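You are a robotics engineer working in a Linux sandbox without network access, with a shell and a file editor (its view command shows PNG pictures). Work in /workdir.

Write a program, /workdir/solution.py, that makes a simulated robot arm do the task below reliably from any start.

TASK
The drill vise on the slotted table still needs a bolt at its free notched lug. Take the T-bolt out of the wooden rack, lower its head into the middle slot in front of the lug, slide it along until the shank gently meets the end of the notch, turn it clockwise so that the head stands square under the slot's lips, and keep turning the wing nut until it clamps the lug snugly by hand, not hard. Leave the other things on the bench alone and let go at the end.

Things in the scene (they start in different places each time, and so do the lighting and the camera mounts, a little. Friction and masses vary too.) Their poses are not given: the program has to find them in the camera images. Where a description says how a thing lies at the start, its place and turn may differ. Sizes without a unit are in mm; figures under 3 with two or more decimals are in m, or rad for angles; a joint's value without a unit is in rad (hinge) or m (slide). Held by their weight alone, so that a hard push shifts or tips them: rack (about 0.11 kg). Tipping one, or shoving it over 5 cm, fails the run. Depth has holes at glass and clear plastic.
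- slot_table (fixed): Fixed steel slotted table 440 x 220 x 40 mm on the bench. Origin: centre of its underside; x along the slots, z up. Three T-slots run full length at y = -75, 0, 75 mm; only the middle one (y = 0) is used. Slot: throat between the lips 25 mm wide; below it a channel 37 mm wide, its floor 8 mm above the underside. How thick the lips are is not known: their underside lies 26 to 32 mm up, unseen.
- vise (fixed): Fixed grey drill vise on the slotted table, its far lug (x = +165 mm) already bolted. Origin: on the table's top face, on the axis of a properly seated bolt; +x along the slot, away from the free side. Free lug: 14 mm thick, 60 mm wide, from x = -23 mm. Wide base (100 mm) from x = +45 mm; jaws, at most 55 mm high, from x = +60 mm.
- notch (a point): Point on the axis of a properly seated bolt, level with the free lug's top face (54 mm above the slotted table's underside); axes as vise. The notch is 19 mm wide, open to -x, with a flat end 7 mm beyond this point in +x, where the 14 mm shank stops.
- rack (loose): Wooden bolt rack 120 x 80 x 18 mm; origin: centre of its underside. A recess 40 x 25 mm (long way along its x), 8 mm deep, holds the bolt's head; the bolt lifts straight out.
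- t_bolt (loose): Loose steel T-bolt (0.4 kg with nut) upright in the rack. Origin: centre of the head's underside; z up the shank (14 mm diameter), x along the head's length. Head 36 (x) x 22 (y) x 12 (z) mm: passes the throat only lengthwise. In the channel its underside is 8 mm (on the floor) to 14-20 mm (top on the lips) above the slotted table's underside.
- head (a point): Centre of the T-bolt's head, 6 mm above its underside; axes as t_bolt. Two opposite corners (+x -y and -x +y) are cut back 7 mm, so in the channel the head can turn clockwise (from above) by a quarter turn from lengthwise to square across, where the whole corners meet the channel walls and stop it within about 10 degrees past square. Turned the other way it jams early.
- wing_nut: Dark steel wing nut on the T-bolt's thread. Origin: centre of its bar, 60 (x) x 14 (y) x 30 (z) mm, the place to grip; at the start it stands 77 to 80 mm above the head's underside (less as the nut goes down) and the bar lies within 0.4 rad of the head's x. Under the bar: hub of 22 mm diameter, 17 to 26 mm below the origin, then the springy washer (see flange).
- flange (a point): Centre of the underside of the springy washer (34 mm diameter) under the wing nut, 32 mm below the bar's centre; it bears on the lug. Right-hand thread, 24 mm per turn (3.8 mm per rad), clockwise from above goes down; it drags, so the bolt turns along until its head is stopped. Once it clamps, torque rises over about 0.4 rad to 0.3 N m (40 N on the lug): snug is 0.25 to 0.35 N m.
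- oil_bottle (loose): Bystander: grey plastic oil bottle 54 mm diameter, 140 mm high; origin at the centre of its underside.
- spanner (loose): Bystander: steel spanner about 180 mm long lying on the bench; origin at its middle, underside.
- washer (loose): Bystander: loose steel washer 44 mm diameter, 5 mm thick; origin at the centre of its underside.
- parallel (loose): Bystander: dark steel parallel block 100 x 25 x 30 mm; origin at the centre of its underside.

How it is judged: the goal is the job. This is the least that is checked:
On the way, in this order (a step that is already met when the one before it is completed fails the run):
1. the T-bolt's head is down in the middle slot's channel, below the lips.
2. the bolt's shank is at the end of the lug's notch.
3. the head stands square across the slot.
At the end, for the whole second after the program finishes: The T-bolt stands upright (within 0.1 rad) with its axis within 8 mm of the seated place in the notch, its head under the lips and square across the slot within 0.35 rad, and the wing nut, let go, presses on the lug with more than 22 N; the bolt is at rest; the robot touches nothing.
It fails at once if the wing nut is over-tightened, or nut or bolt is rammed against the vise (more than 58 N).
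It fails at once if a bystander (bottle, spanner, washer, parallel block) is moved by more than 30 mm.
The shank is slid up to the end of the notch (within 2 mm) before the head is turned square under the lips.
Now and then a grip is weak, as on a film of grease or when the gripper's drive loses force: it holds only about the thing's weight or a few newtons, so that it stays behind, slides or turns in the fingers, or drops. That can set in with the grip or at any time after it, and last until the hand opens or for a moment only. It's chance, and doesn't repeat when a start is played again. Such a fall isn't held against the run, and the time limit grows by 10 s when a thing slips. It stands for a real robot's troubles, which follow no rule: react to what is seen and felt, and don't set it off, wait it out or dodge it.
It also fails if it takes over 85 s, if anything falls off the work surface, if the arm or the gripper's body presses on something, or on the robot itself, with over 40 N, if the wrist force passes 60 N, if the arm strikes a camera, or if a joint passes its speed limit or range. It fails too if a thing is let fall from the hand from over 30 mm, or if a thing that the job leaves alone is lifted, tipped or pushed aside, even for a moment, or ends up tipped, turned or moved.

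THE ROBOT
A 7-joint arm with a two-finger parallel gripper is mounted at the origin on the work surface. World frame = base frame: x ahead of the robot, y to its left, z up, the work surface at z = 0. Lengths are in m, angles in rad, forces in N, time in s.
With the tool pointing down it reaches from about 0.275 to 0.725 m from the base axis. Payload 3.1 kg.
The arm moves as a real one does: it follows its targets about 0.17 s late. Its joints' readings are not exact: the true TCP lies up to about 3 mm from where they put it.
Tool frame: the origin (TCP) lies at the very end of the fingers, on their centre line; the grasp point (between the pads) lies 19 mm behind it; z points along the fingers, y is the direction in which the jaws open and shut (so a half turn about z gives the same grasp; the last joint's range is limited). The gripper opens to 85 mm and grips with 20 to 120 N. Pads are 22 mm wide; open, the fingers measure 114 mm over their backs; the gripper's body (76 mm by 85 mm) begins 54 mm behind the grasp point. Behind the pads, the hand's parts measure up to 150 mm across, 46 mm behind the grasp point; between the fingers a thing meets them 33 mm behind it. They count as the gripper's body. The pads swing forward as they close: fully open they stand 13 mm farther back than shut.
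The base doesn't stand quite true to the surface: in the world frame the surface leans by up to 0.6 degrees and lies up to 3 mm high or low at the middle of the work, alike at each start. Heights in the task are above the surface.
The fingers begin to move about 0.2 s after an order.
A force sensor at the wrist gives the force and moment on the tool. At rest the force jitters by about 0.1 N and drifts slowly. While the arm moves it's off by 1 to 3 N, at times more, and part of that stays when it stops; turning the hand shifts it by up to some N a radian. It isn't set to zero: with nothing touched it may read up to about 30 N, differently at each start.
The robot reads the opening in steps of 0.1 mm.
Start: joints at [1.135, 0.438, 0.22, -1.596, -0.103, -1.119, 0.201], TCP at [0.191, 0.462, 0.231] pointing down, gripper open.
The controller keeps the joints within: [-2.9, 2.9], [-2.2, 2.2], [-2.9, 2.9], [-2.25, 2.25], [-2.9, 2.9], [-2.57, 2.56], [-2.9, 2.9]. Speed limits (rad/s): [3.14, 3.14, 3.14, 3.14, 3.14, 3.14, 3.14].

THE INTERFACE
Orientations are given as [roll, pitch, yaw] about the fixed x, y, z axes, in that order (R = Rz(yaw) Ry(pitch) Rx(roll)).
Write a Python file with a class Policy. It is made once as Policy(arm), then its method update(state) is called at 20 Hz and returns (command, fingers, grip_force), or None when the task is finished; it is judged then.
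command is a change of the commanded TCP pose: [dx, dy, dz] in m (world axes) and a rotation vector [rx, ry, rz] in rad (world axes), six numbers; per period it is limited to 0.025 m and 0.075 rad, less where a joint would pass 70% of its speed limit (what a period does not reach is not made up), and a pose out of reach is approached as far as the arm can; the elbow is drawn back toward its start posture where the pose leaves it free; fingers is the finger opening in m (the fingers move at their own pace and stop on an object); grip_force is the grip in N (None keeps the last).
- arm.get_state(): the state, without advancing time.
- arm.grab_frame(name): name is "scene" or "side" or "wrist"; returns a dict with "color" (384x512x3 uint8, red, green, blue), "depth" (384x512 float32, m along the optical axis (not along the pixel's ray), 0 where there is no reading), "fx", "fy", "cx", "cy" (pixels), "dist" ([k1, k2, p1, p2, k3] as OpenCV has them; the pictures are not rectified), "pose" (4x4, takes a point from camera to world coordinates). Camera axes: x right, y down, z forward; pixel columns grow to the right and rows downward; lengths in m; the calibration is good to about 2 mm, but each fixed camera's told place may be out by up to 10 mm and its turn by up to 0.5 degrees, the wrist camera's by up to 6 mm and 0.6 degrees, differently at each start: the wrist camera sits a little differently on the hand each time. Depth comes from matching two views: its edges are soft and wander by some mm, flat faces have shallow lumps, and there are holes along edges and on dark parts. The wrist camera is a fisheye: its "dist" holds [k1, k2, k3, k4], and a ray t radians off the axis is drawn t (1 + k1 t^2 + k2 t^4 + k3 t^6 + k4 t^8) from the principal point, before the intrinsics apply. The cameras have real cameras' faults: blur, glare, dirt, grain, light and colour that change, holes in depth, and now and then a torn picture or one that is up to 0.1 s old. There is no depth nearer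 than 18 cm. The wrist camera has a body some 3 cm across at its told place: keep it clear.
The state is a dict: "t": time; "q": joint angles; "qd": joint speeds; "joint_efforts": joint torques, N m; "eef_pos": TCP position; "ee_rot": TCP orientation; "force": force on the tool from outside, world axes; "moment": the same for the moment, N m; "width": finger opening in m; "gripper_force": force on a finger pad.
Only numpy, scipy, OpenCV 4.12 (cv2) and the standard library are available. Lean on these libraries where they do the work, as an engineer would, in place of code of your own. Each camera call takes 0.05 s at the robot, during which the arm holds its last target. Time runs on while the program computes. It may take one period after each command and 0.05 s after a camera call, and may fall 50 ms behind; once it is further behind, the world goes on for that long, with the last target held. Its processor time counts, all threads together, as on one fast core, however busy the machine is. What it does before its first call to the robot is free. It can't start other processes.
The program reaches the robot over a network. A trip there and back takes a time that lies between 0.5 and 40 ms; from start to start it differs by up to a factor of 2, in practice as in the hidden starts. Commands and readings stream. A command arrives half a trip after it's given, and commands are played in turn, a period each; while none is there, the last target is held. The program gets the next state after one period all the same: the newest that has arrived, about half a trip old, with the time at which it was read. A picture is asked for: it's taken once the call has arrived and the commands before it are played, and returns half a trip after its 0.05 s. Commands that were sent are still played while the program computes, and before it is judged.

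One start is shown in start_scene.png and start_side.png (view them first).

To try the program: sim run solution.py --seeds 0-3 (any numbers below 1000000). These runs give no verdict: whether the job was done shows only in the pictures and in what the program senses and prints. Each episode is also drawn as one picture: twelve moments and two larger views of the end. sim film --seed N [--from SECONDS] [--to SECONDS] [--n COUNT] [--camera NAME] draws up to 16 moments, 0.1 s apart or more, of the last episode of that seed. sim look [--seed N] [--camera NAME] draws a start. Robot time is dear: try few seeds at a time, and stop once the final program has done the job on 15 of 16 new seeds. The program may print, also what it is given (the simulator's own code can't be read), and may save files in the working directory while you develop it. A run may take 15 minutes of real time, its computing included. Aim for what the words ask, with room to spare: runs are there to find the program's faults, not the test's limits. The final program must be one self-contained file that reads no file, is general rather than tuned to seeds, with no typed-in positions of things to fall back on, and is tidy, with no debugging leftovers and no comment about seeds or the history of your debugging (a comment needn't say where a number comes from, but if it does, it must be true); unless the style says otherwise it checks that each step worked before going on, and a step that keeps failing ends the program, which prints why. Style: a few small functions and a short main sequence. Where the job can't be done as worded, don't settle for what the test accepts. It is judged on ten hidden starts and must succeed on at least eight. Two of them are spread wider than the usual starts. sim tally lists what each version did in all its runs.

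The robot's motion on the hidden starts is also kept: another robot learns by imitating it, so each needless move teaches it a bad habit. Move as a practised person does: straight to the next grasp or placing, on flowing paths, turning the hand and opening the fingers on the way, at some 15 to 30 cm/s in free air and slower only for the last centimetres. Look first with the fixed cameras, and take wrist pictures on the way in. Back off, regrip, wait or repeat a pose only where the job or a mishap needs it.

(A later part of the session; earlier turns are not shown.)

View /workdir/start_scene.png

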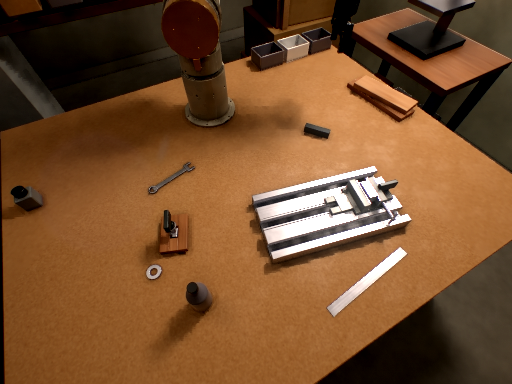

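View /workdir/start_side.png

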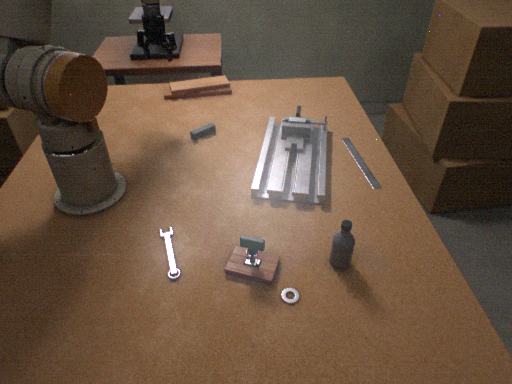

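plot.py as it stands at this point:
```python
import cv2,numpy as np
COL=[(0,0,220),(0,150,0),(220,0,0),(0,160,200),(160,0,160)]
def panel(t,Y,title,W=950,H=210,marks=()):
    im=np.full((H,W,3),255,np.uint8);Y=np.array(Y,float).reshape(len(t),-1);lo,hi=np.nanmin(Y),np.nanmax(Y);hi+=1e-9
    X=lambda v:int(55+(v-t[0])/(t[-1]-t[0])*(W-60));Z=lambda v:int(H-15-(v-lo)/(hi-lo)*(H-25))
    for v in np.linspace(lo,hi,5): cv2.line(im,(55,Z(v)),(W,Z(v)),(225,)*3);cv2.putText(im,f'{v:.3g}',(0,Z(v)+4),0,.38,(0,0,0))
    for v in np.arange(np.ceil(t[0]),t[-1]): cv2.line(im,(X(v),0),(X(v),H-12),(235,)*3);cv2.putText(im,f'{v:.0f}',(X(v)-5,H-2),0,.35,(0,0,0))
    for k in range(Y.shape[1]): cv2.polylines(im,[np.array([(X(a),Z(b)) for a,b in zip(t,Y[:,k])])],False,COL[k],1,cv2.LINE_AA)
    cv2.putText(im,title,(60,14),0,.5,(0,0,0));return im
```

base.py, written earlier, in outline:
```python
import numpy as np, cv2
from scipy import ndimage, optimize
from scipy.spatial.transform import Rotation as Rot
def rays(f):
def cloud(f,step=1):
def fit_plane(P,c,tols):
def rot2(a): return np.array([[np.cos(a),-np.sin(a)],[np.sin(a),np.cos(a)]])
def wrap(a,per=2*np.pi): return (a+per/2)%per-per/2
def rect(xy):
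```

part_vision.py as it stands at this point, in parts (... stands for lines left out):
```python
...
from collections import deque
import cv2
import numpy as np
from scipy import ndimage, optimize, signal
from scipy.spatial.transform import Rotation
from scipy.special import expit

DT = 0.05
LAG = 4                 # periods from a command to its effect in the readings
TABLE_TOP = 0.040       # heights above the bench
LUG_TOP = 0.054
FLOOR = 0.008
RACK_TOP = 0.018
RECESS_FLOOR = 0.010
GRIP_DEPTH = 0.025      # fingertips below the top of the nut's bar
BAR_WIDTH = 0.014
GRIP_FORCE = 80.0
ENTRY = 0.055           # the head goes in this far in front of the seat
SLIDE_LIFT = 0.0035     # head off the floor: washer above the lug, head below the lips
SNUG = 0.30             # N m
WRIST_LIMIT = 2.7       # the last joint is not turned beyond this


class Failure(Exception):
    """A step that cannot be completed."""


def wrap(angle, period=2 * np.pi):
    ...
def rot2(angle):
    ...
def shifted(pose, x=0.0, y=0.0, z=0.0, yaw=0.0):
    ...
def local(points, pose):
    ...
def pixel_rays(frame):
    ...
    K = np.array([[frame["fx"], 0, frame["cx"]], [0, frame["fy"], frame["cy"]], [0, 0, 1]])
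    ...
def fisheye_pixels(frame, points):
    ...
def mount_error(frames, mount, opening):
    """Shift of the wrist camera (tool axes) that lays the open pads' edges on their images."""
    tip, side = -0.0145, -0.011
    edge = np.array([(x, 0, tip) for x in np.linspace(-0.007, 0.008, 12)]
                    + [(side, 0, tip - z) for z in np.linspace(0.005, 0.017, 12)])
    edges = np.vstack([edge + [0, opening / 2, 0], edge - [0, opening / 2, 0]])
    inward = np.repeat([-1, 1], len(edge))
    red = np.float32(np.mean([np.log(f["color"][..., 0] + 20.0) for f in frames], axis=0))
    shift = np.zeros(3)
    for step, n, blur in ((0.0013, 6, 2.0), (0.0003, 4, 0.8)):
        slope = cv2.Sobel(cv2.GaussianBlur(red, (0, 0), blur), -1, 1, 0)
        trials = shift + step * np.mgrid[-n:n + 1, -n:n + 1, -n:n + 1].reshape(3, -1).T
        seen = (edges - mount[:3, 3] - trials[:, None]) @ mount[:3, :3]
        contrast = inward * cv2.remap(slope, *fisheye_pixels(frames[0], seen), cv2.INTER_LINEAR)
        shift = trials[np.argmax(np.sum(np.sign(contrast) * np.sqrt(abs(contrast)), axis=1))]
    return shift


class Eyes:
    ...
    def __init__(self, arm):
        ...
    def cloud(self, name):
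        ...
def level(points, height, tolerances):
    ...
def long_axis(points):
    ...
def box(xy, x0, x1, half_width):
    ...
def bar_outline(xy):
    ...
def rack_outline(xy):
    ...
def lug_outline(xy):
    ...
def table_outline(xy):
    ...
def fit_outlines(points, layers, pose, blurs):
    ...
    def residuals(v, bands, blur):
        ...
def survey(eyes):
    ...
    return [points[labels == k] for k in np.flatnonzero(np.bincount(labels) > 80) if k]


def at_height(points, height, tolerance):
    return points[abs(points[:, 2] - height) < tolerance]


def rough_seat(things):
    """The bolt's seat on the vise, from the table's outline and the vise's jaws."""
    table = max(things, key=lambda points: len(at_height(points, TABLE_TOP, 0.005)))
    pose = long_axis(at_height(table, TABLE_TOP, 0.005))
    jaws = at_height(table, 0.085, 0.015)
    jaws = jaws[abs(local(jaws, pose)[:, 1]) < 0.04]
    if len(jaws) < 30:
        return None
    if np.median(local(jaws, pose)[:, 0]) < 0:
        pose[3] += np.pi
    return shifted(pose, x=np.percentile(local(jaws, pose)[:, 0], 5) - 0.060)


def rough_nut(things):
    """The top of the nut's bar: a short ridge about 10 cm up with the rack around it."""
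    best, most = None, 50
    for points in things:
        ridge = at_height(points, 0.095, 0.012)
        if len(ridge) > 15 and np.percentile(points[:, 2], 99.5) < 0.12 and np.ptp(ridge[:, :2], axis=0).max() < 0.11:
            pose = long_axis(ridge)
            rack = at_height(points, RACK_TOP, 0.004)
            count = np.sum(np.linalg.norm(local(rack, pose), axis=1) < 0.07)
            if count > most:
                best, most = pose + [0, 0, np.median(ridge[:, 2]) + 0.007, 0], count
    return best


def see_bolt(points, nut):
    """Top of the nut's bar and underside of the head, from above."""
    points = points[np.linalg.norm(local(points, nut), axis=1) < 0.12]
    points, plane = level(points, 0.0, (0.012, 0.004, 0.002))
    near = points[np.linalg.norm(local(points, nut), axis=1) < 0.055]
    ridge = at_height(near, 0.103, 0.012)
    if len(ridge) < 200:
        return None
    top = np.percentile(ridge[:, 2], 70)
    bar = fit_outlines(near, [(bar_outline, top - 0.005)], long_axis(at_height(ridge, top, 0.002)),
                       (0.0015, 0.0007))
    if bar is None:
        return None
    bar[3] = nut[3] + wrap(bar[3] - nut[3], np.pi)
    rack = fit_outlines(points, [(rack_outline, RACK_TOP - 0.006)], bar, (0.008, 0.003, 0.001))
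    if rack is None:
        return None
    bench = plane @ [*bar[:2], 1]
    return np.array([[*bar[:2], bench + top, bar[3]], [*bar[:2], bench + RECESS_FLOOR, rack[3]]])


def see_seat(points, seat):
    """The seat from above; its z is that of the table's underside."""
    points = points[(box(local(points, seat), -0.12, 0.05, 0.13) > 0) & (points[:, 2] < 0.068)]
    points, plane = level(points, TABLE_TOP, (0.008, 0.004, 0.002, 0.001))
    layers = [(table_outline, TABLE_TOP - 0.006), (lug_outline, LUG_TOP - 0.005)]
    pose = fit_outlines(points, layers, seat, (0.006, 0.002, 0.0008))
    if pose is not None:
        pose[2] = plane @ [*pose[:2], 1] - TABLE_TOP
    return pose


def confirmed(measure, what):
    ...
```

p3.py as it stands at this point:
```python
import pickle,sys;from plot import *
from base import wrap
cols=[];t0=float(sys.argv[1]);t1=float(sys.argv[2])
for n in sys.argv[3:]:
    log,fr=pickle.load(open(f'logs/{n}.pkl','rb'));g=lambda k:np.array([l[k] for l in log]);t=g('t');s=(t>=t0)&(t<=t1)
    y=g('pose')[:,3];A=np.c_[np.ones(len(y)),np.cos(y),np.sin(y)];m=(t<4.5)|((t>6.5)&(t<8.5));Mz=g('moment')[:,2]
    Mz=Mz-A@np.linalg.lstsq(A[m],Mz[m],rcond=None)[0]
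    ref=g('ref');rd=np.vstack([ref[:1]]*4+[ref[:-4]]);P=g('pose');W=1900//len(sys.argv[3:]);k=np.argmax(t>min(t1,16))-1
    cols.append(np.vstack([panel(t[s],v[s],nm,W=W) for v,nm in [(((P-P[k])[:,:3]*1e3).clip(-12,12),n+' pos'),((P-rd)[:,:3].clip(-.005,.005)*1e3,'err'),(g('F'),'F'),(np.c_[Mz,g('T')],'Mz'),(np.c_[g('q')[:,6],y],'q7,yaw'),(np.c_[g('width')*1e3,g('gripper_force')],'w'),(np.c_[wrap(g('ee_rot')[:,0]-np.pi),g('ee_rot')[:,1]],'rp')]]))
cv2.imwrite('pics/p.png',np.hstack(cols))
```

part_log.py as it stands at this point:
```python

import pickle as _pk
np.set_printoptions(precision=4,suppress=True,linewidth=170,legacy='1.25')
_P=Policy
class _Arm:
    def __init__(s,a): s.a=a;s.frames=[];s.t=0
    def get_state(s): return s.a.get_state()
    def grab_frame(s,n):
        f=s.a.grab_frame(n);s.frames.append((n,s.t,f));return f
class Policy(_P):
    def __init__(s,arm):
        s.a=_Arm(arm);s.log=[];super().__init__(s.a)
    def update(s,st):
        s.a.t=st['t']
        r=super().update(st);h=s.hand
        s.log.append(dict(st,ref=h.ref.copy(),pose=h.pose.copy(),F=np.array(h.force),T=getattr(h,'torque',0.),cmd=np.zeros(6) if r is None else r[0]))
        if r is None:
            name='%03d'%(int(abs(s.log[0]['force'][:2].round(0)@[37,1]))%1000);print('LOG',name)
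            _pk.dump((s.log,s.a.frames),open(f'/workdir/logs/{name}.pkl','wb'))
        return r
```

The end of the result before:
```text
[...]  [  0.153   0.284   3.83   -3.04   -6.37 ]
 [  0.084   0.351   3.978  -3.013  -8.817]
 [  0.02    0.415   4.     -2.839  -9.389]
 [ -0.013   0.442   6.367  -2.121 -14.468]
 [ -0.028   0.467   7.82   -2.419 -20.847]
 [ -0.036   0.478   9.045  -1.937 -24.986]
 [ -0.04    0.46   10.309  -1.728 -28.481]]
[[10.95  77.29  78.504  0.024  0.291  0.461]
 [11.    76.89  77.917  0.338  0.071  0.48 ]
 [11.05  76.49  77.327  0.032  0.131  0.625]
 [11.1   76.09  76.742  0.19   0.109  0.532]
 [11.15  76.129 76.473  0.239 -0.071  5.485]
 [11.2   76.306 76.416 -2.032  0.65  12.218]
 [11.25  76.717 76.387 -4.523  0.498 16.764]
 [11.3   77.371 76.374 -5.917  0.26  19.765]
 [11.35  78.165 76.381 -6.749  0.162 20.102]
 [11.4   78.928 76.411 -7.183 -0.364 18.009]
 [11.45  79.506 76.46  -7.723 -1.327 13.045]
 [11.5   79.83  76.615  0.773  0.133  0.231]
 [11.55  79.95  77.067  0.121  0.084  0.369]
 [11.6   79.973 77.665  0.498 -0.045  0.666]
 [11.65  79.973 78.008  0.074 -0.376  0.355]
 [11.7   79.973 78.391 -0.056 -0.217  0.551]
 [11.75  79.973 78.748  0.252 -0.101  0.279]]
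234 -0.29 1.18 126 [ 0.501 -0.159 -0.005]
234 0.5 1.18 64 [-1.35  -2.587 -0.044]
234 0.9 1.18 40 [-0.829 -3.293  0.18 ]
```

```bash
cd /workdir; python3 - <<'E'
s=open('part_vision.py').read()
a=s.index('def see_bolt');b=s.index('def see_seat')
s=s[:a]+'''def see_bar(points, guess):
    """The top of the nut's bar, from above."""
    points = at_height(around(points, guess, 0.05), guess[2], 0.015)
    if len(points) < 200:
        return None
    top = np.percentile(points[:, 2], 70)
    ridge = long_axis(at_height(points, top, 0.002))
    pose = fit_outlines(points, [(bar_outline, top - 0.005)], ridge, (0.0015, 0.0007))
    return None if pose is None else np.r_[pose[:2], top, guess[3] + wrap(pose[3] - guess[3], np.pi)]


def see_bolt(points, guess):
    """The top of the bar and the underside of the head, which lies along the rack."""
    bar = see_bar(points, guess)
    if bar is None:
        return None
    points, plane = level(around(points, bar, 0.12), 0.0, (0.012, 0.004, 0.002))
    rack = fit_outlines(points, [(rack_outline, RACK_TOP - 0.006)], bar, (0.008, 0.003, 0.001))
    if rack is None:
        return None
    return np.array([bar, [*bar[:2], plane @ [*bar[:2], 1] + RECESS_FLOOR, rack[3]]])


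'''+s[b:]
s=s.replace('''def rough_seat''','''def around(points, pose, radius):
    return points[np.linalg.norm(points[:, :2] - pose[:2], axis=1) < radius]


def rough_seat''')
s=s.replace('''            rack = at_height(points, RACK_TOP, 0.004)
            count = np.sum(np.linalg.norm(local(rack, pose), axis=1) < 0.07)
''','''            count = len(around(at_height(points, RACK_TOP, 0.004), pose, 0.07))
''')
s=s.replace('''    points = at_height(around(points, guess, 0.05), guess[2], 0.015)
    if len(points) < 200:
        return None
    top = np.percentile(points[:, 2], 70)
    ridge = long_axis(at_height(points, top, 0.002))
    pose = fit_outlines(points, [(bar_outline, top - 0.005)], ridge, (0.0015, 0.0007))
''','''    points = around(points, guess, 0.055)
    ridge = at_height(points, guess[2], 0.015)
    if len(ridge) < 200:
        return None
    top = np.percentile(ridge[:, 2], 75)
    pose = fit_outlines(points, [(bar_outline, top - 0.005)],
                        long_axis(at_height(ridge, top, 0.002)), (0.0015, 0.0007))
''')
s=s.replace('''SNUG = 0.30             # N m
WRIST_LIMIT = 2.7 ''','''LOOK_HEIGHT = 0.060     # fingertips above the bar for a wrist picture with depth
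THREAD = 0.0038         # m per rad
SNUG = 0.32             # N m
CLAMP_SLOPE = 0.85      # N m per rad once the nut clamps
WRIST_LIMIT = 2.75''')
s=s.replace('''def wrap(''','''class Slip(Exception):
    """The bolt is no longer where the fingers took it."""


def wrap(''')
open('part_vision.py','w').write(s)
E
cat > part_move.py <<'E'

def carry_height(things, start, end):
    """Height at which the bolt's head clears whatever stands along its way."""
    points = np.vstack(things)
    way = np.r_[start[:2], 0, np.arctan2(*(end - start)[1::-1])]
    length = np.linalg.norm((end - start)[:2])
    heights = np.sort(points[box(local(points, way), 0.045, length, 0.045) > 0, 2])
    return max(LUG_TOP, heights[-15] if len(heights) > 15 else 0) + 0.028


# ---------------------------------------------------------------- moving and feeling

class Hand:
    """Follows a smoothed goal, trims away the servo's error and can give way to forces."""

    WINDOW = signal.windows.hann(10)[1:-1]

    def __init__(self, state):
        self.pose = np.r_[state["eef_pos"], state["ee_rot"][2]]
        self.opening = state["width"]
        self.holding = False
        self.samples = []                       # yaw, force x, force y, moment z in free air
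        self.bias = np.zeros((3, 3))
        self.zero = np.zeros(3)
        self.forces = deque(maxlen=5)
        self.trims = deque([np.zeros(4)] * LAG, LAG)
        self.read(state)
        self.stay()
        self.stiffen()

    def read(self, state):
        self.state = state
        yaw = self.pose[3] + wrap(state["ee_rot"][2] - self.pose[3])
        self.pose = np.r_[state["eef_pos"], yaw]
        bias = np.array([1, np.cos(yaw), np.sin(yaw)]) @ self.bias
        self.forces.append(state["force"] - [bias[0], bias[1], 0])
        self.force = self.forces[-1] - self.zero
        self.torque = state["moment"][2] - bias[2]

    def learn_bias(self):
        """The sensor's zero goes round with the hand: fit it as one harmonic of the yaw."""
        yaw, readings = np.array(self.samples)[:, 0], np.array(self.samples)[:, 1:]
        design = np.c_[np.ones(len(yaw)), np.cos(yaw), np.sin(yaw)]
        for k, ridge in enumerate((2.0, 2.0, 0.003)):
            self.bias[:, k] = np.linalg.solve(design.T @ design + np.diag([0, ridge, ridge]),
                                              design.T @ readings[:, k])

    def tare(self):
        self.zero = np.mean(self.forces, axis=0)

    def stay(self):
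        """Take the present pose as the goal."""
        self.goal = self.ref = self.pose.copy()
        self.goals = deque([self.goal] * len(self.WINDOW), len(self.WINDOW))
        self.refs = deque([self.goal] * LAG, LAG)

    def stiffen(self, trim=6.0, give=(0, 0, 0), push=(0, 0, 0)):
        """trim: pull toward the goal (1/s); give: m/s per N; push: force to exert (N)."""
        self.trim, self.give, self.push = trim, np.array(give), np.array(push)

    def step(self, goal, smooth=True):
        """One period's command."""
        if self.holding and not 0.010 < self.state["width"] < 0.016:
            raise Slip("the fingers have lost the bar")
        error = self.refs[0] - self.pose
        motion = self.ref - self.refs[0]
        if np.linalg.norm(motion[:3]) > 0.003:      # being early or late is not an error
            error[:3] -= motion[:3] * (error[:3] @ motion[:3]) / (motion[:3] @ motion[:3])
        trim = DT * self.trim * (error - np.sum(self.trims, axis=0)) * [1, 1, 1, 0]
        self.trims.append(trim)
        self.goal = goal
        self.goals.extend([goal] * (1 if smooth else len(self.WINDOW)))
        ref = np.average(self.goals, axis=0, weights=self.WINDOW)
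        change = ref - self.ref + trim + np.r_[DT * self.give * (self.force + self.push), 0]
        self.ref = ref
        self.refs.append(ref)
        return np.r_[change[:3], 0, 0, change[3]], self.opening, GRIP_FORCE

    def wait(self, seconds, until=lambda: False):
        for _ in range(round(seconds / DT)):
            if until():
                return True
            yield self.step(self.goal)
        return until()

    def move(self, target, speed, free=False, until=lambda: False):
        """Lead the goal to the target; moves in a row blend. A contact found by `until`
        takes back what is commanded beyond it, and is returned as a pose."""
        start = self.goal
        span = max(np.linalg.norm((target - start)[:3]) / speed, abs(target[3] - start[3]) / 1.35)
        for goal in np.linspace(start, target, max(1, round(span / DT)) + 1)[1:]:
            if until():
                contact = self.pose
                yield self.step(self.refs[0], smooth=False)
                return contact
            if free:
                self.samples.append([self.pose[3], *self.state["force"][:2], self.state["moment"][2]])
            yield self.step(goal)
        return None

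    def arrive(self):
        yield from self.wait(len(self.WINDOW) * DT)

    def grip(self):
        self.opening = 0.0
        if not (yield from self.wait(1.5, until=lambda: self.state["width"] < 0.016)):
            raise Slip("the fingers do not close on the bar")
        yield from self.wait(0.1)
        self.holding = True

    def release(self, opening):
        self.holding, self.opening = False, opening
        yield from self.wait(1.0, until=lambda: self.state["width"] > 0.022)
        if self.give.any():
            self.stay()
            self.stiffen()


# ---------------------------------------------------------------- the job

class Job:
    def __init__(self, arm, hand):
        self.hand, self.eyes = hand, Eyes(arm)
        self.in_slot = self.seated = False
        self.turned = 0.0

    def run(self):
        yield from self.reach_bolt()
        for _ in range(4):
            try:
                yield from self.grasp()
                if not self.in_slot:
                    yield from self.carry()
                    yield from self.lower()
                if not self.seated:
                    yield from self.slide()
                yield from self.tighten()
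                yield from self.withdraw(0.045)
                return
            except Slip as slip:
                print("Taking hold again:", slip)
                yield from self.find_again()
        raise Failure("the bolt keeps slipping")

    def hand_pose(self, x, z):
        """Where the hand is when the head lies lengthwise at (x, z) on the slot's centre line."""
        return shifted(self.seat, x=x, z=z + self.drop, yaw=self.twist)

    def reach_bolt(self):
        hand = self.hand
        for _ in range(4):
            self.things = survey(self.eyes)
            self.seat, bar = rough_seat(self.things), rough_nut(self.things)
            if self.seat is not None and bar is not None:
                break
        else:
            raise Failure("cannot find the vise and the bolt")
        easy = np.arctan2(bar[1], bar[0]) + 0.3     # the last joint is mid-range near this yaw
        bar[3] = easy + wrap(bar[3] - easy, np.pi)
        self.seat[3] = hand.pose[3] + wrap(self.seat[3] - hand.pose[3])
        above = shifted(bar, z=LOOK_HEIGHT + 0.025)
        midway = (hand.goal + above) / 2
        midway[:2] *= max(1, 0.36 / np.hypot(*midway[:2]))      # keep off the robot's base
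        yield from hand.move(midway, 0.28, free=True)
        yield from hand.move(above, 0.28, free=True)
        yield from hand.move(shifted(bar, z=LOOK_HEIGHT), 0.15, free=True)
        yield from hand.arrive()
        self.bar, head = confirmed(lambda: see_bolt(self.eyes.cloud("wrist"), bar), "the bolt")
        self.length, self.twist = (self.bar - head)[2:]
        print('#shift', self.eyes.shift, 'bar', self.bar, self.length, self.twist, 'rough', local(bar, self.bar), bar[3] - self.bar[3])

    def grasp(self):
        hand = self.hand
        hand.opening = 0.040
        yield from hand.move(shifted(self.bar, z=0.010), 0.12)
        yield from hand.move(shifted(self.bar, z=-GRIP_DEPTH), 0.08)
        yield from hand.arrive()
        yield from hand.grip()
        self.drop = hand.pose[2] - (self.bar[2] - self.length)
        print('#t', hand.state['t'], 'grasp', local(hand.pose, self.bar), self.drop)

    def carry(self):
        hand = self.hand
        hover = self.hand_pose(-ENTRY, TABLE_TOP + 0.026)
        z = carry_height(self.things, hand.goal, hover) + self.drop
        yield from hand.move(shifted(hand.goal, z=0.010), 0.07)
        yield from hand.move(np.r_[hand.goal[:2], z, hand.goal[3]], 0.17)
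        yield from hand.move(np.r_[hover[:2], z, hover[3]], 0.26, free=True)
        hand.learn_bias()
        yield from hand.move(hover, 0.10)
        yield from hand.arrive()
        rough = self.seat
        self.seat = confirmed(lambda: see_seat(self.eyes.cloud("wrist"), self.seat), "the slot")
        print('#t', hand.state['t'], 'z', z, 'seat', self.seat, local(rough, self.seat), rough[3] - self.seat[3])

    def lower(self):
        """Down through the throat until the head touches the channel's floor."""
        hand, seen = self.hand, self.seat
        yield from hand.move(self.hand_pose(-ENTRY, TABLE_TOP + 0.014), 0.05)
        yield from hand.move(self.hand_pose(-ENTRY, TABLE_TOP + 0.006), 0.02)
        hand.tare()
        for side in (0, 0.0017, -0.0017, 0.0034, -0.0034):
            self.seat = shifted(seen, y=side)
            if side:
                yield from hand.move(np.r_[hand.goal[:2], hand.goal[2] + 0.004, hand.goal[3]], 0.03)
                yield from hand.move(self.hand_pose(-ENTRY, height + 0.004), 0.01)
            hand.stiffen(give=(0.0006, 0.0006, 0))
            for z, speed in ((TABLE_TOP - 0.005, 0.015), (FLOOR + 0.006, 0.025), (FLOOR - 0.012, 0.010)):
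                contact = yield from hand.move(self.hand_pose(-ENTRY, z), speed, until=lambda: hand.force[2] > 3 + 0.7 * np.hypot(*hand.force[:2]))
                if contact is not None:
                    break
            else:
                raise Slip("the head does not find the floor")
            height = contact[2] - self.drop - self.seat[2]
            print('#t', hand.state['t'], 'contact', height, hand.force, local(contact, self.seat))
            if height < TABLE_TOP - 0.005:
                self.in_slot = True
                if abs(height - FLOOR) > 0.008:
                    raise Slip("the bolt has slid in the fingers")
                self.drop += height - FLOOR
                return
        raise Failure("the head does not pass the throat")

    def slide(self):
        """Along the slot until the shank meets the end of the notch."""
        hand, z = self.hand, FLOOR + SLIDE_LIFT
        along = np.r_[rot2(self.seat[3])[:, 0], 0]
        x = local(hand.pose, self.seat)[0]
        yield from hand.move(self.hand_pose(x, z), 0.04)
        yield from hand.move(self.hand_pose(x + 0.004, z), 0.015)
        for x, speed in ((-0.007, 0.04), (0.008, 0.008)):
            contact = yield from hand.move(self.hand_pose(x, z), speed, until=lambda: hand.force @ along < -3 and hand.force[2] < 3)
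            if contact is not None:
                break
        print('#t', hand.state['t'], 'end', None if contact is None else local(contact, self.seat), hand.force)
        if contact is None or abs(local(contact, self.seat)[0]) > 0.003:
            raise Slip("the shank does not meet the notch's end where it should")
        self.seat = shifted(self.seat, x=local(contact, self.seat)[0])
        self.seated = True

    def tighten(self):
        """Turn clockwise, taking a new grip when the wrist runs out, until the nut is snug."""
        hand = self.hand
        while not (yield from self.stroke()):
            yield from hand.release(0.074)
            yield from hand.move(shifted(hand.goal, yaw=np.pi), 0.1, free=True)
            hand.learn_bias()
            yield from hand.arrive()
            yield from hand.grip()
        print('#t', hand.state['t'], 'snug', self.turned, hand.torque, hand.force, local(hand.pose, self.seat), hand.pose[2] - self.seat[2])

    def stroke(self):
        """Turn until snug (True) or until the last joint is near its limit (False)."""
        hand, speed = self.hand, 0.0
        torques = deque([0.0] * 3, 3)
        along = rot2(self.seat[3])[:, 0]
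        hand.stiffen(trim=0.7, give=(0.0007, 0.0007, 0.0005), push=(*(2 * along), -1))
        while np.mean(torques) < SNUG - 0.02:
            ahead = hand.pose[3] - hand.goal[3]
            if hand.state["q"][6] + ahead > WRIST_LIMIT:
                return False
            if self.turned > 7.5:
                raise Failure("the nut does not clamp")
            room = (SNUG - hand.torque) / CLAMP_SLOPE - ahead
            speed = np.clip(10 * room, 0.05, min(0.9, speed + 0.1))
            feed = THREAD if self.turned > 1.7 and hand.force[2] < 0 else 0
            yield hand.step(hand.goal - speed * DT * np.array([0, 0, feed, 1]), smooth=False)
            self.turned += speed * DT
            torques.append(hand.torque)
        return True

    def withdraw(self, opening):
        hand = self.hand
        yield from hand.release(opening)
        yield from hand.move(shifted(hand.goal, z=GRIP_DEPTH + LOOK_HEIGHT), 0.17)
        yield from hand.arrive()

    def find_again(self):
        hand = self.hand
        guess = shifted(hand.pose, z=GRIP_DEPTH) if self.in_slot else self.bar
        yield from hand.release(0.060)
        yield from hand.move(np.r_[hand.goal[:2], max(hand.goal[2], guess[2] + LOOK_HEIGHT), hand.goal[3]], 0.15)
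        yield from hand.move(shifted(guess, z=LOOK_HEIGHT), 0.2)
        yield from hand.arrive()
        self.bar = confirmed(lambda: see_bar(self.eyes.cloud("wrist"), guess), "an upright bolt")


class Policy:
    def __init__(self, arm):
        self.hand = Hand(arm.get_state())
        self.steps = Job(arm, self.hand).run()

    def update(self, state):
        self.hand.read(state)
        try:
            return next(self.steps, None)
        except Failure as reason:
            print("Stopped:", reason)
            return None
E
rm logs/*; cat part_vision.py part_move.py part_log.py > dev.py; sim run dev.py --seeds 0-3
```

```text
seed 0: ran (20.51 s)
  peaks (forces smoothed over 0.04 s; joint_speed as a share of its limit): {'wrist_N': 10.93, 'joint_speed': 0.27}
  printed:
    #shift [ 0.003  -0.0003  0.0013] bar [ 0.4713 -0.1992  0.1054 -0.2914] 0.0919630837278269 -0.30327455172046225 rough [-0.0044 -0.0054] 0.19070128907677208
    #t 5.1333 grasp [-0.001  -0.0003] 0.06464886705683123
    #t 7.3833 z 0.14664886705683122 seat [0.5085 0.1752 0.0035 1.3137] [-0.0073  0.0047] -0.008321036617533473
    #t 10.65 contact 0.007917797048170219 [-1.2845  0.6543 15.035 ] [-0.0562  0.0017]
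    #t 13.2 end [-0.0018  0.    ] [-0.4809 -4.8076  2.2157]
    #t 18.0 snug 3.4697178282891343 0.3045257998586593 [ 3.87   -1.6587 -0.1267] [ 0.0027 -0.0023] 0.07260740454090295
    LOG 271
seed 1: ran (31.38 s)
  peaks (forces smoothed over 0.04 s; joint_speed as a share of its limit): {'wrist_N': 22.24, 'joint_speed': 0.39}
  printed:
    #shift [0.0023 0.0055 0.0006] bar [ 0.3753 -0.2638  0.1067  0.6302] 0.09475767909319278 0.27322012558800124 rough [0.0041 0.0024] 0.13646364772986797
    #t 5.2833 grasp [-0.0003  0.0003] 0.06771061152343773
    #t 7.9333 z 0.14971061152343773 seat [0.6561 0.0862 0.0011 1.8207] [-0.0019 -0.0015] -0.055569902110446545
    #t 9.35 contact 0.04010167660377936 [-2.5849  0.0451  5.5737] [-0.0544  0.0017]
    #t 12.2 contact 0.008189215830778071 [ 0.3515  0.0849 11.4419] [-0.0557 -0.0017]
    #t 13.6 end [-0.0256  0.0015] [ 2.0024 -2.1534  0.2552]
    Taking hold again: the shank does not meet the notch's end where it should
    #t 16.825 grasp [-0.0002 -0.0002] 0.06939702616999463
    #t 18.875 end [0.001  0.0001] [ 1.7537 -4.4487  0.1602]
    #t 28.875 snug 4.892122508648455 0.30835549185755723 [ 5.7112 -5.1348  2.8376] [ 0.0014 -0.0029] 0.07966619457630476
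    LOG 062
seed 2: ran (26.96 s)
  peaks (forces smoothed over 0.04 s; joint_speed as a share of its limit): {'wrist_N': 23.6, 'joint_speed': 0.38}
  printed:
    #shift [ 0.0046  0.001  -0.001 ] bar [ 0.4574 -0.2883  0.1036 -0.4076] 0.09237687228420227 -0.3897561389491907 rough [-0.0042  0.0111] 0.1816478385958078
    #t 5.3833 grasp [-0.0001  0.0003] 0.06568177197157518
    #t 8.0333 z 0.14768177197157517 seat [0.5327 0.1695 0.0015 1.3506] [0.0051 0.0015] -0.005822010418603085
    #t 11.55 contact 0.006528723098584304 [-2.0401  0.9635 11.0245] [-0.0546 -0.0006]
    #t 14.2 end [-0.001   0.0001] [-0.6238 -4.1988  1.2658]
    #t 24.45 snug 4.235043122495625 0.30316666830959255 [ 1.8656 -4.9629  3.1389] [ 0.0024 -0.0025] 0.07641261543113309
    LOG 005
seed 3: ran (26.71 s)
  peaks (forces smoothed over 0.04 s; joint_speed as a share of its limit): {'wrist_N': 24.44, 'joint_speed': 0.36}
  printed:
    #shift [-0.0003  0.0016  0.002 ] bar [ 0.4415 -0.2856  0.1064  0.4125] 0.09414584165587098 0.18031020371973625 rough [0.0016 0.0069] -0.10478153468183649
    #t 5.3833 grasp [-0.0003 -0.    ] 0.06710660143631235
    #t 7.7833 z 0.14910660143631235 seat [0.4707 0.1258 0.0024 1.6154] [-0.0011  0.0009] -0.005869687244464794
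    #t 11.1 contact 0.008080252449760492 [-2.4119  0.7435 17.4829] [-0.0552 -0.0003]
    #t 13.9 end [-0.      0.0001] [ 0.8748 -4.8888 -0.2981]
    #t 24.2 snug 4.827919946344025 0.30660710722001605 [ 3.0653 -4.2081  3.8592] [ 0.0022 -0.0034] 0.07581894072562206
    LOG 222
seed 0 drawn, picture: /workdir/pics/film_30_0.png
seed 1 drawn, picture: /workdir/pics/film_30_1.png
seed 2 drawn, picture: /workdir/pics/film_30_2.png
seed 3 drawn, picture: /workdir/pics/film_30_3.png
4 run
```

```bash
cd /workdir; cat > p3.py <<'E'
import pickle,sys;from plot import *
from base import wrap,rot2
cols=[];t0=float(sys.argv[1]);t1=float(sys.argv[2])
for n in sys.argv[3:]:
    log,fr=pickle.load(open(f'logs/{n}.pkl','rb'));g=lambda k:np.array([l[k] for l in log]);t=g('t');s=(t>=t0)&(t<=t1)
    seat=[l for l in log if l['t']<9.0][-1].get('seat');R=rot2(seat[3]);L=lambda a:np.c_[a[:,:2]@R,a[:,2]]
    y=g('pose')[:,3];ref=g('ref');rd=np.vstack([ref[:1]]*4+[ref[:-4]]);P=g('pose');W=1900//len(sys.argv[3:])
    cols.append(np.vstack([panel(t[s],v[s],nm,W=W) for v,nm in [((L(P-seat-[0,0,.078,0])*1e3).clip(-6,6),n+' pos'),((P-seat)[:,2]*1e3,'z'),(L(P-rd).clip(-.005,.005)*1e3,'err'),(L(g('F')).clip(-25,25),'F'),(g('T').clip(-.05,.5),'T'),(np.c_[g('q')[:,6],y],'q7,yaw'),(np.c_[g('width')*1e3,g('gripper_force')],'w'),(np.c_[wrap(g('ee_rot')[:,0]-np.pi),g('ee_rot')[:,1]],'rp')]]))
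cv2.imwrite('pics/p.png',np.hstack(cols))
E
sed -i "s/s.log.append(dict(st,/s.log.append(dict(st,seat=getattr(s.steps.gi_frame.f_locals['self'],'seat',None) if s.steps.gi_frame else None,/" part_log.py
python3 - <<'E'
import pickle,numpy as np
for n,s in(('271',[0.5085,0.1752,0.0035,1.3137]),('062',[0.6561,0.0862,0.0011,1.8207]),('005',[0.5327,0.1695,0.0015,1.3506]),('222',[0.4707,0.1258,0.0024,1.6154])):
    log,fr=pickle.load(open(f'/workdir/logs/{n}.pkl','rb'))
    for l in log:l['seat']=np.array(s)
    pickle.dump((log,fr),open(f'/workdir/logs/{n}.pkl','wb'))
E
python3 p3.py 7.5 31 062 005
```

View /workdir/pics/p.png

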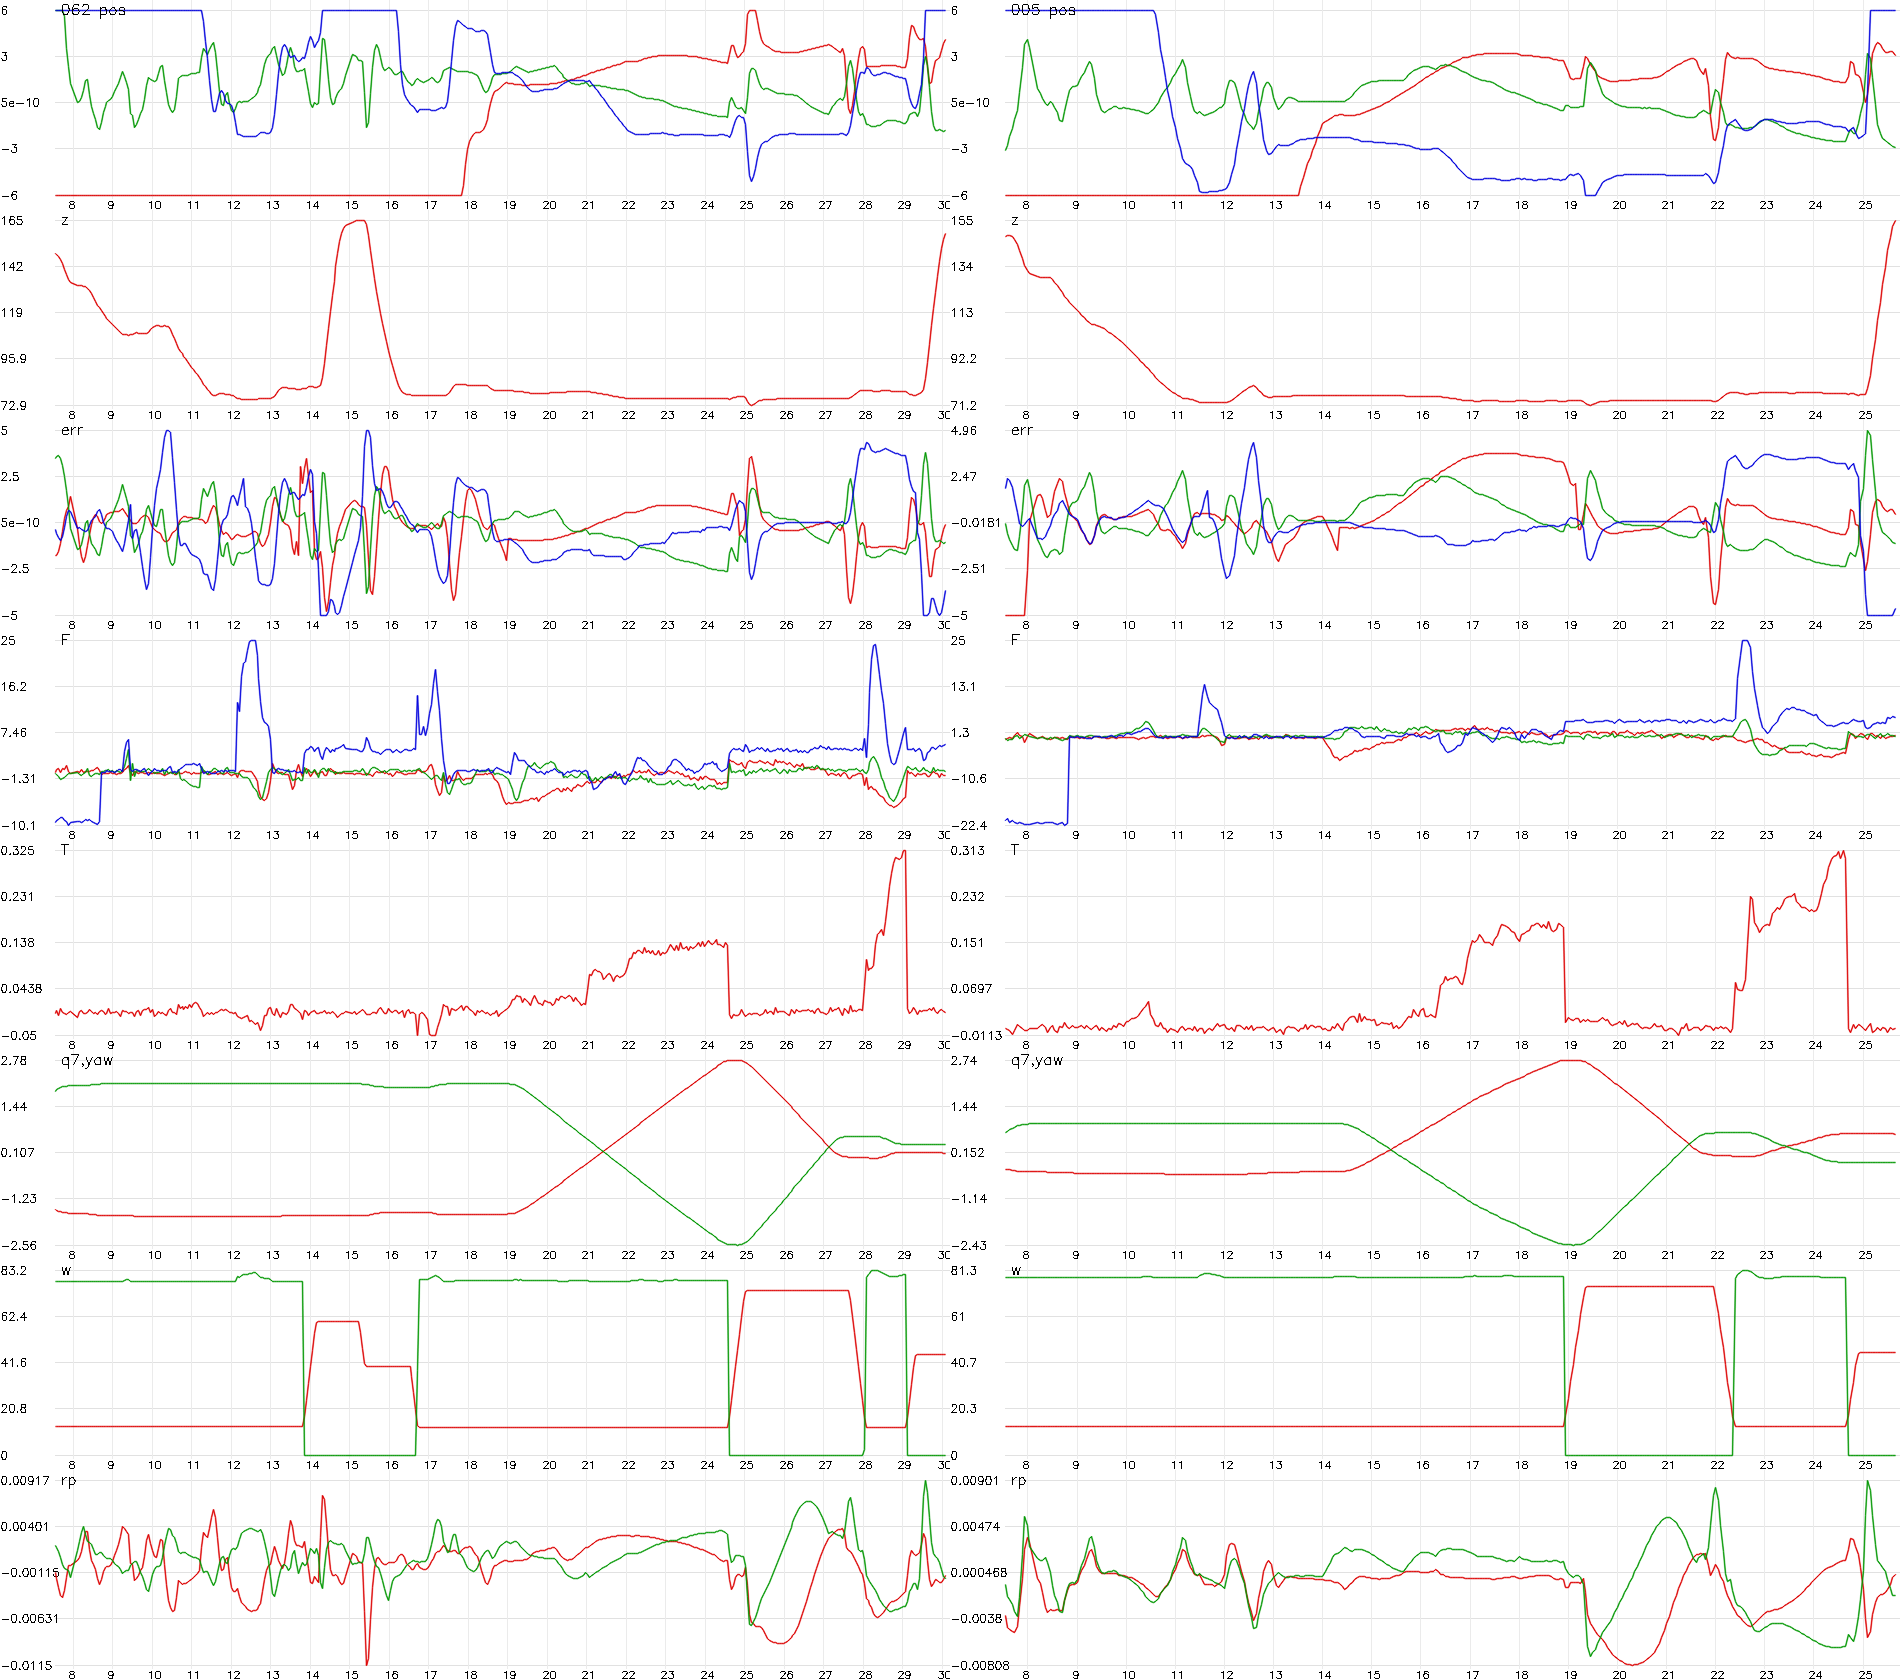

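```bash
cd /workdir; cat > orb.py <<'E'
import pickle,numpy as np,glob,sys
from base import rot2
np.set_printoptions(precision=2,suppress=True,linewidth=170)
for fn in sorted(glob.glob('logs/*')):
    log,fr=pickle.load(open(fn,'rb'));g=lambda k:np.array([l[k] for l in log]);t=g('t');P=g('pose');y=P[:,3]
    m=(np.gradient(y)<-.015)&(g('width')<.016)&(t>11);i=np.flatnonzero(m)
    if len(i)<30:continue
    i=i[:np.argmax(np.r_[np.diff(i),99]>10)+1];i=i[y[i]<y[i[0]]-1.3]
    A=np.vstack([np.c_[np.eye(2),-rot2(y[k]),-g('F')[k,:2]] for k in i]);b=P[i,:2].ravel()*1e3
    c=np.linalg.lstsq(A,b,rcond=None)[0];print(fn,'b',c[2:4],'compl',c[4].round(2),(A@c-b).std().round(2))
E
python3 orb.py
cat >> part_log.py <<'E'

_J=Job
class Job(_J):
    def run(s):
        yield from super().run()
        g=shifted(s.hand.pose,z=-LOOK_HEIGHT);out=[]
        for k in range(2):
            P=s.eyes.cloud('wrist');bar=see_bar(P,g);seat=see_seat(P,s.seat)
            if bar is None or seat is None: print('#no final fit',bar,seat);continue
            q=local(P,seat);lug=P[(box(q,-.018,.04,.026)>0)&(np.hypot(*q.T)>.022)&(abs(P[:,2]-seat[2]-.054)<.003)]
            A=np.c_[local(lug,bar),np.ones(len(lug))];z=np.linalg.lstsq(A,lug[:,2],rcond=None)[0][2]
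            top=P[(box(local(P,bar),-.024,.024,.003)>0)&(abs(P[:,2]-bar[2])<.003),2]
            out.append([*local(bar,seat)*1e3,(.047-np.median(top)+z)*1e3])
        print('#FINAL xy, squeeze mm',np.mean(out,0).round(2))
E
```

```text
logs/005.pkl b [1.79 0.01] compl -0.04 0.09
logs/062.pkl b [ 1.14 -0.02] compl 0.09 0.08
logs/222.pkl b [1.5  0.02] compl 0.0 0.08
logs/271.pkl b [ 1.53 -0.15] compl -0.24 0.14
```

```bash
cd /workdir; python3 - <<'E'
s=open('part_vision.py').read()
s=s.replace('tip, side = -0.0145, -0.011','tip, side = -0.0145, -0.010')
s=s.replace('''FLOOR = 0.008
''','')
s=s.replace('''SLIDE_LIFT = 0.0035     # head off the floor: washer above the lug, head below the lips
''','''SLIDE_HEIGHT = 0.0115   # of the head: the washer clears the lug, the head clears the lips
''')
s=s.replace('ENTRY = 0.055 ','ENTRY = 0.060 ').replace('SNUG = 0.32             # N m','SNUG = 0.345            # N m')
open('part_vision.py','w').write(s)
s=open('part_move.py').read()
s=s.replace('trim=6.0','trim=4.0')
a=s.index('    def lower(');b=s.index('    def withdraw')
s=s[:a]+'''    def lower(self):
        """Down through the throat at one steady speed, trying beside it if the head lands on a lip."""
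        hand = self.hand
        yield from hand.move(self.hand_pose(-ENTRY, TABLE_TOP + 0.014), 0.024)
        hand.tare()
        hand.stiffen(give=(0.0006, 0.0006, 0))
        side = 0.0
        for retry in (0.001, -0.002, 0.003, -0.004, None):
            contact = yield from hand.move(self.hand_pose(-ENTRY, SLIDE_HEIGHT + 0.001, side), 0.024,
                                           until=lambda: hand.force[2] > 3 + np.hypot(*hand.force[:2]))
            if contact is None:
                return
            height = contact[2] - self.drop - self.seat[2]
            print('#t', hand.state['t'], 'CONTACT', height, hand.force, local(contact, self.seat))
            if abs(height - TABLE_TOP) > 0.006:
                raise Slip("the head touches down at the wrong height")
            if retry is None:
                raise Failure("the head does not pass the throat")
            if side == 0:
                toward_centre = -np.sign(local(contact, self.seat)[1])
            side = toward_centre * retry
            yield from hand.move(self.hand_pose(-ENTRY, height + 0.006, side), 0.02)

    def slide(self):
        """Along the slot until the shank meets the end of the notch."""
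        hand = self.hand
        along = np.r_[rot2(self.seat[3])[:, 0], 0]
        start = local(hand.goal, self.seat)[0]
        hand.stiffen(give=(0.0006, 0.0006, 0))
        yield from hand.move(self.hand_pose(start + 0.002, SLIDE_HEIGHT + 0.001), 0.015)
        for x, speed, limit in ((-0.008, 0.04, 8), (0.008, 0.009, 3)):
            contact = yield from hand.move(self.hand_pose(max(x, start), SLIDE_HEIGHT), speed,
                                           until=lambda: -hand.force @ along > limit)
            if contact is not None:
                break
        print('#t', hand.state['t'], 'end', None if contact is None else local(contact, self.seat), hand.pose[2]-self.drop-self.seat[2], hand.force)
        if contact is None or abs(local(contact, self.seat)[0]) > 0.003:
            raise Slip("the shank does not meet the notch's end where it should")

    def tighten(self):
        """Turn clockwise, taking a new grip when the wrist runs out, until the nut is snug."""
        hand = self.hand
        while not (yield from self.stroke()):
            yield from hand.release(0.074)
            regrip = shifted(hand.goal, yaw=np.pi)
            yield from hand.move(shifted(regrip, yaw=-0.25), 0.1, free=True)
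            hand.learn_bias()
            yield from hand.move(regrip, 0.1, turn_speed=0.4)
            yield from hand.wait(0.2)
            yield from hand.grip()
        print('#t', hand.state['t'], 'snug', self.turned, hand.torque, hand.force, local(hand.pose, self.seat), hand.pose[2] - self.seat[2])

    def stroke(self):
        """Turn until snug (True) or until the last joint is near its limit (False)."""
        hand, speed = self.hand, 0.0
        torques = deque([0.0] * 7, 7)
        hand.stay()
        hand.stiffen(trim=0.7, give=(0.0007, 0.0007, 0.0005), push=(*rot2(self.seat[3]) @ [1.5, 0], 0))
        while np.mean(list(torques)[-3:]) < SNUG - 0.01 or hand.force[2] > 10:
            ahead = hand.pose[3] - hand.goal[3]
            if hand.state["q"][6] + ahead > WRIST_LIMIT:
                return False
            if self.turned < 1.4 and min(torques) > 0.05:
                raise Slip("the nut turns but the head does not")
            if self.turned > 8:
                raise Failure("the nut does not clamp")
            room = (SNUG + 0.01 - hand.torque) / CLAMP_SLOPE - ahead
            speed = np.clip(10 * room, 0.03, min(0.9, speed + 0.1))
            feed = THREAD if self.turned > 1.7 and hand.force[2] < -1.5 else 0
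            yield hand.step(hand.goal - speed * DT * np.array([0, 0, feed, 1]), smooth=False)
            self.turned += speed * DT
            torques.append(hand.torque)
        return True

'''+s[b:]
s=s.replace('def move(self, target, speed, free=False','def move(self, target, speed, turn_speed=1.35, free=False').replace('start[3]) / 1.35','start[3]) / turn_speed')
s=s.replace('''    def hand_pose(self, x, z):
        """Where the hand is when the head lies lengthwise at (x, z) on the slot's centre line."""
        return shifted(self.seat, x=x, z=z + self.drop, yaw=self.twist)''','''    def hand_pose(self, x, z, y=0.0):
        """Where the hand is when the head lies lengthwise at (x, y, z) from the seat."""
        return shifted(self.seat, x, y, z + self.drop, self.twist)''')
s=s.replace('''                if not self.in_slot:
''','''                if self.bar[2] - self.length > self.seat[2] + 0.025 or abs(local(self.bar, self.seat)[1]) > 0.015:
''').replace('if not self.seated:','if self.turned == 0:').replace('''        self.in_slot = self.seated = False
''','')
s=s.replace("if self.in_slot else self.bar","if np.linalg.norm(local(hand.pose, self.seat)) < 0.08 else self.bar")
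open('part_move.py','w').write(s)
E
rm logs/*; cat part_vision.py part_move.py part_log.py > dev.py; sim run dev.py --seeds 4-9 | grep -v drawn
```

```text
seed 4: stopped at 0.16 s: the program stopped with an error, or used up its computing time (0.16 s)
  peaks (forces smoothed over 0.04 s; joint_speed as a share of its limit): {'wrist_N': 0.29, 'joint_speed': 0.0}
  printed:
    Traceback (most recent call last):
      File "/workdir/dev.py", line 599, in update
        s.log.append(dict(st,seat=getattr(s.steps.gi_frame.f_locals['self'],'seat',None) if s.steps.gi_frame else None,ref=h.ref.copy(),pose=h.pose.copy(),F=np.array(h.force),T=getattr(h,'torque',0.),cmd=np.zeros(6) if r is None else r[0]))
                                          ~~~~~~~~~~~~~~~~~~~~~~~~~^^^^^^^^
    KeyError: "local variable ''self'' is not defined"
seed 5: stopped at 0.16 s: the program stopped with an error, or used up its computing time (0.16 s)
  peaks (forces smoothed over 0.04 s; joint_speed as a share of its limit): {'wrist_N': 0.29, 'joint_speed': 0.0}
  printed:
    Traceback (most recent call last):
      File "/workdir/dev.py", line 599, in update
        s.log.append(dict(st,seat=getattr(s.steps.gi_frame.f_locals['self'],'seat',None) if s.steps.gi_frame else None,ref=h.ref.copy(),pose=h.pose.copy(),F=np.array(h.force),T=getattr(h,'torque',0.),cmd=np.zeros(6) if r is None else r[0]))
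                                          ~~~~~~~~~~~~~~~~~~~~~~~~~^^^^^^^^
    KeyError: "local variable ''self'' is not defined"
seed 6: stopped at 0.17 s: the program stopped with an error, or used up its computing time (0.17 s)
  peaks (forces smoothed over 0.04 s; joint_speed as a share of its limit): {'wrist_N': 0.29, 'joint_speed': 0.0}
  printed:
    Traceback (most recent call last):
      File "/workdir/dev.py", line 599, in update
        s.log.append(dict(st,seat=getattr(s.steps.gi_frame.f_locals['self'],'seat',None) if s.steps.gi_frame else None,ref=h.ref.copy(),pose=h.pose.copy(),F=np.array(h.force),T=getattr(h,'torque',0.),cmd=np.zeros(6) if r is None else r[0]))
                                          ~~~~~~~~~~~~~~~~~~~~~~~~~^^^^^^^^
    KeyError: "local variable ''self'' is not defined"
seed 7: stopped at 0.16 s: the program stopped with an error, or used up its computing time (0.16 s)
  peaks (forces smoothed over 0.04 s; joint_speed as a share of its limit): {'wrist_N': 0.29, 'joint_speed': 0.0}
  printed:
    Traceback (most recent call last):
      File "/workdir/dev.py", line 599, in update
        s.log.append(dict(st,seat=getattr(s.steps.gi_frame.f_locals['self'],'seat',None) if s.steps.gi_frame else None,ref=h.ref.copy(),pose=h.pose.copy(),F=np.array(h.force),T=getattr(h,'torque',0.),cmd=np.zeros(6) if r is None else r[0]))
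                                          ~~~~~~~~~~~~~~~~~~~~~~~~~^^^^^^^^
    KeyError: "local variable ''self'' is not defined"
seed 8: stopped at 0.16 s: the program stopped with an error, or used up its computing time (0.16 s)
  peaks (forces smoothed over 0.04 s; joint_speed as a share of its limit): {'wrist_N': 0.29, 'joint_speed': 0.0}
  printed:
    Traceback (most recent call last):
      File "/workdir/dev.py", line 599, in update
        s.log.append(dict(st,seat=getattr(s.steps.gi_frame.f_locals['self'],'seat',None) if s.steps.gi_frame else None,ref=h.ref.copy(),pose=h.pose.copy(),F=np.array(h.force),T=getattr(h,'torque',0.),cmd=np.zeros(6) if r is None else r[0]))
                                          ~~~~~~~~~~~~~~~~~~~~~~~~~^^^^^^^^
    KeyError: "local variable ''self'' is not defined"
seed 9: stopped at 0.16 s: the program stopped with an error, or used up its computing time (0.16 s)
  peaks (forces smoothed over 0.04 s; joint_speed as a share of its limit): {'wrist_N': 0.29, 'joint_speed': 0.0}
  printed:
    Traceback (most recent call last):
      File "/workdir/dev.py", line 599, in update
        s.log.append(dict(st,seat=getattr(s.steps.gi_frame.f_locals['self'],'seat',None) if s.steps.gi_frame else None,ref=h.ref.copy(),pose=h.pose.copy(),F=np.array(h.force),T=getattr(h,'torque',0.),cmd=np.zeros(6) if r is None else r[0]))
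                                          ~~~~~~~~~~~~~~~~~~~~~~~~~^^^^^^^^
    KeyError: "local variable ''self'' is not defined"
6 run
```

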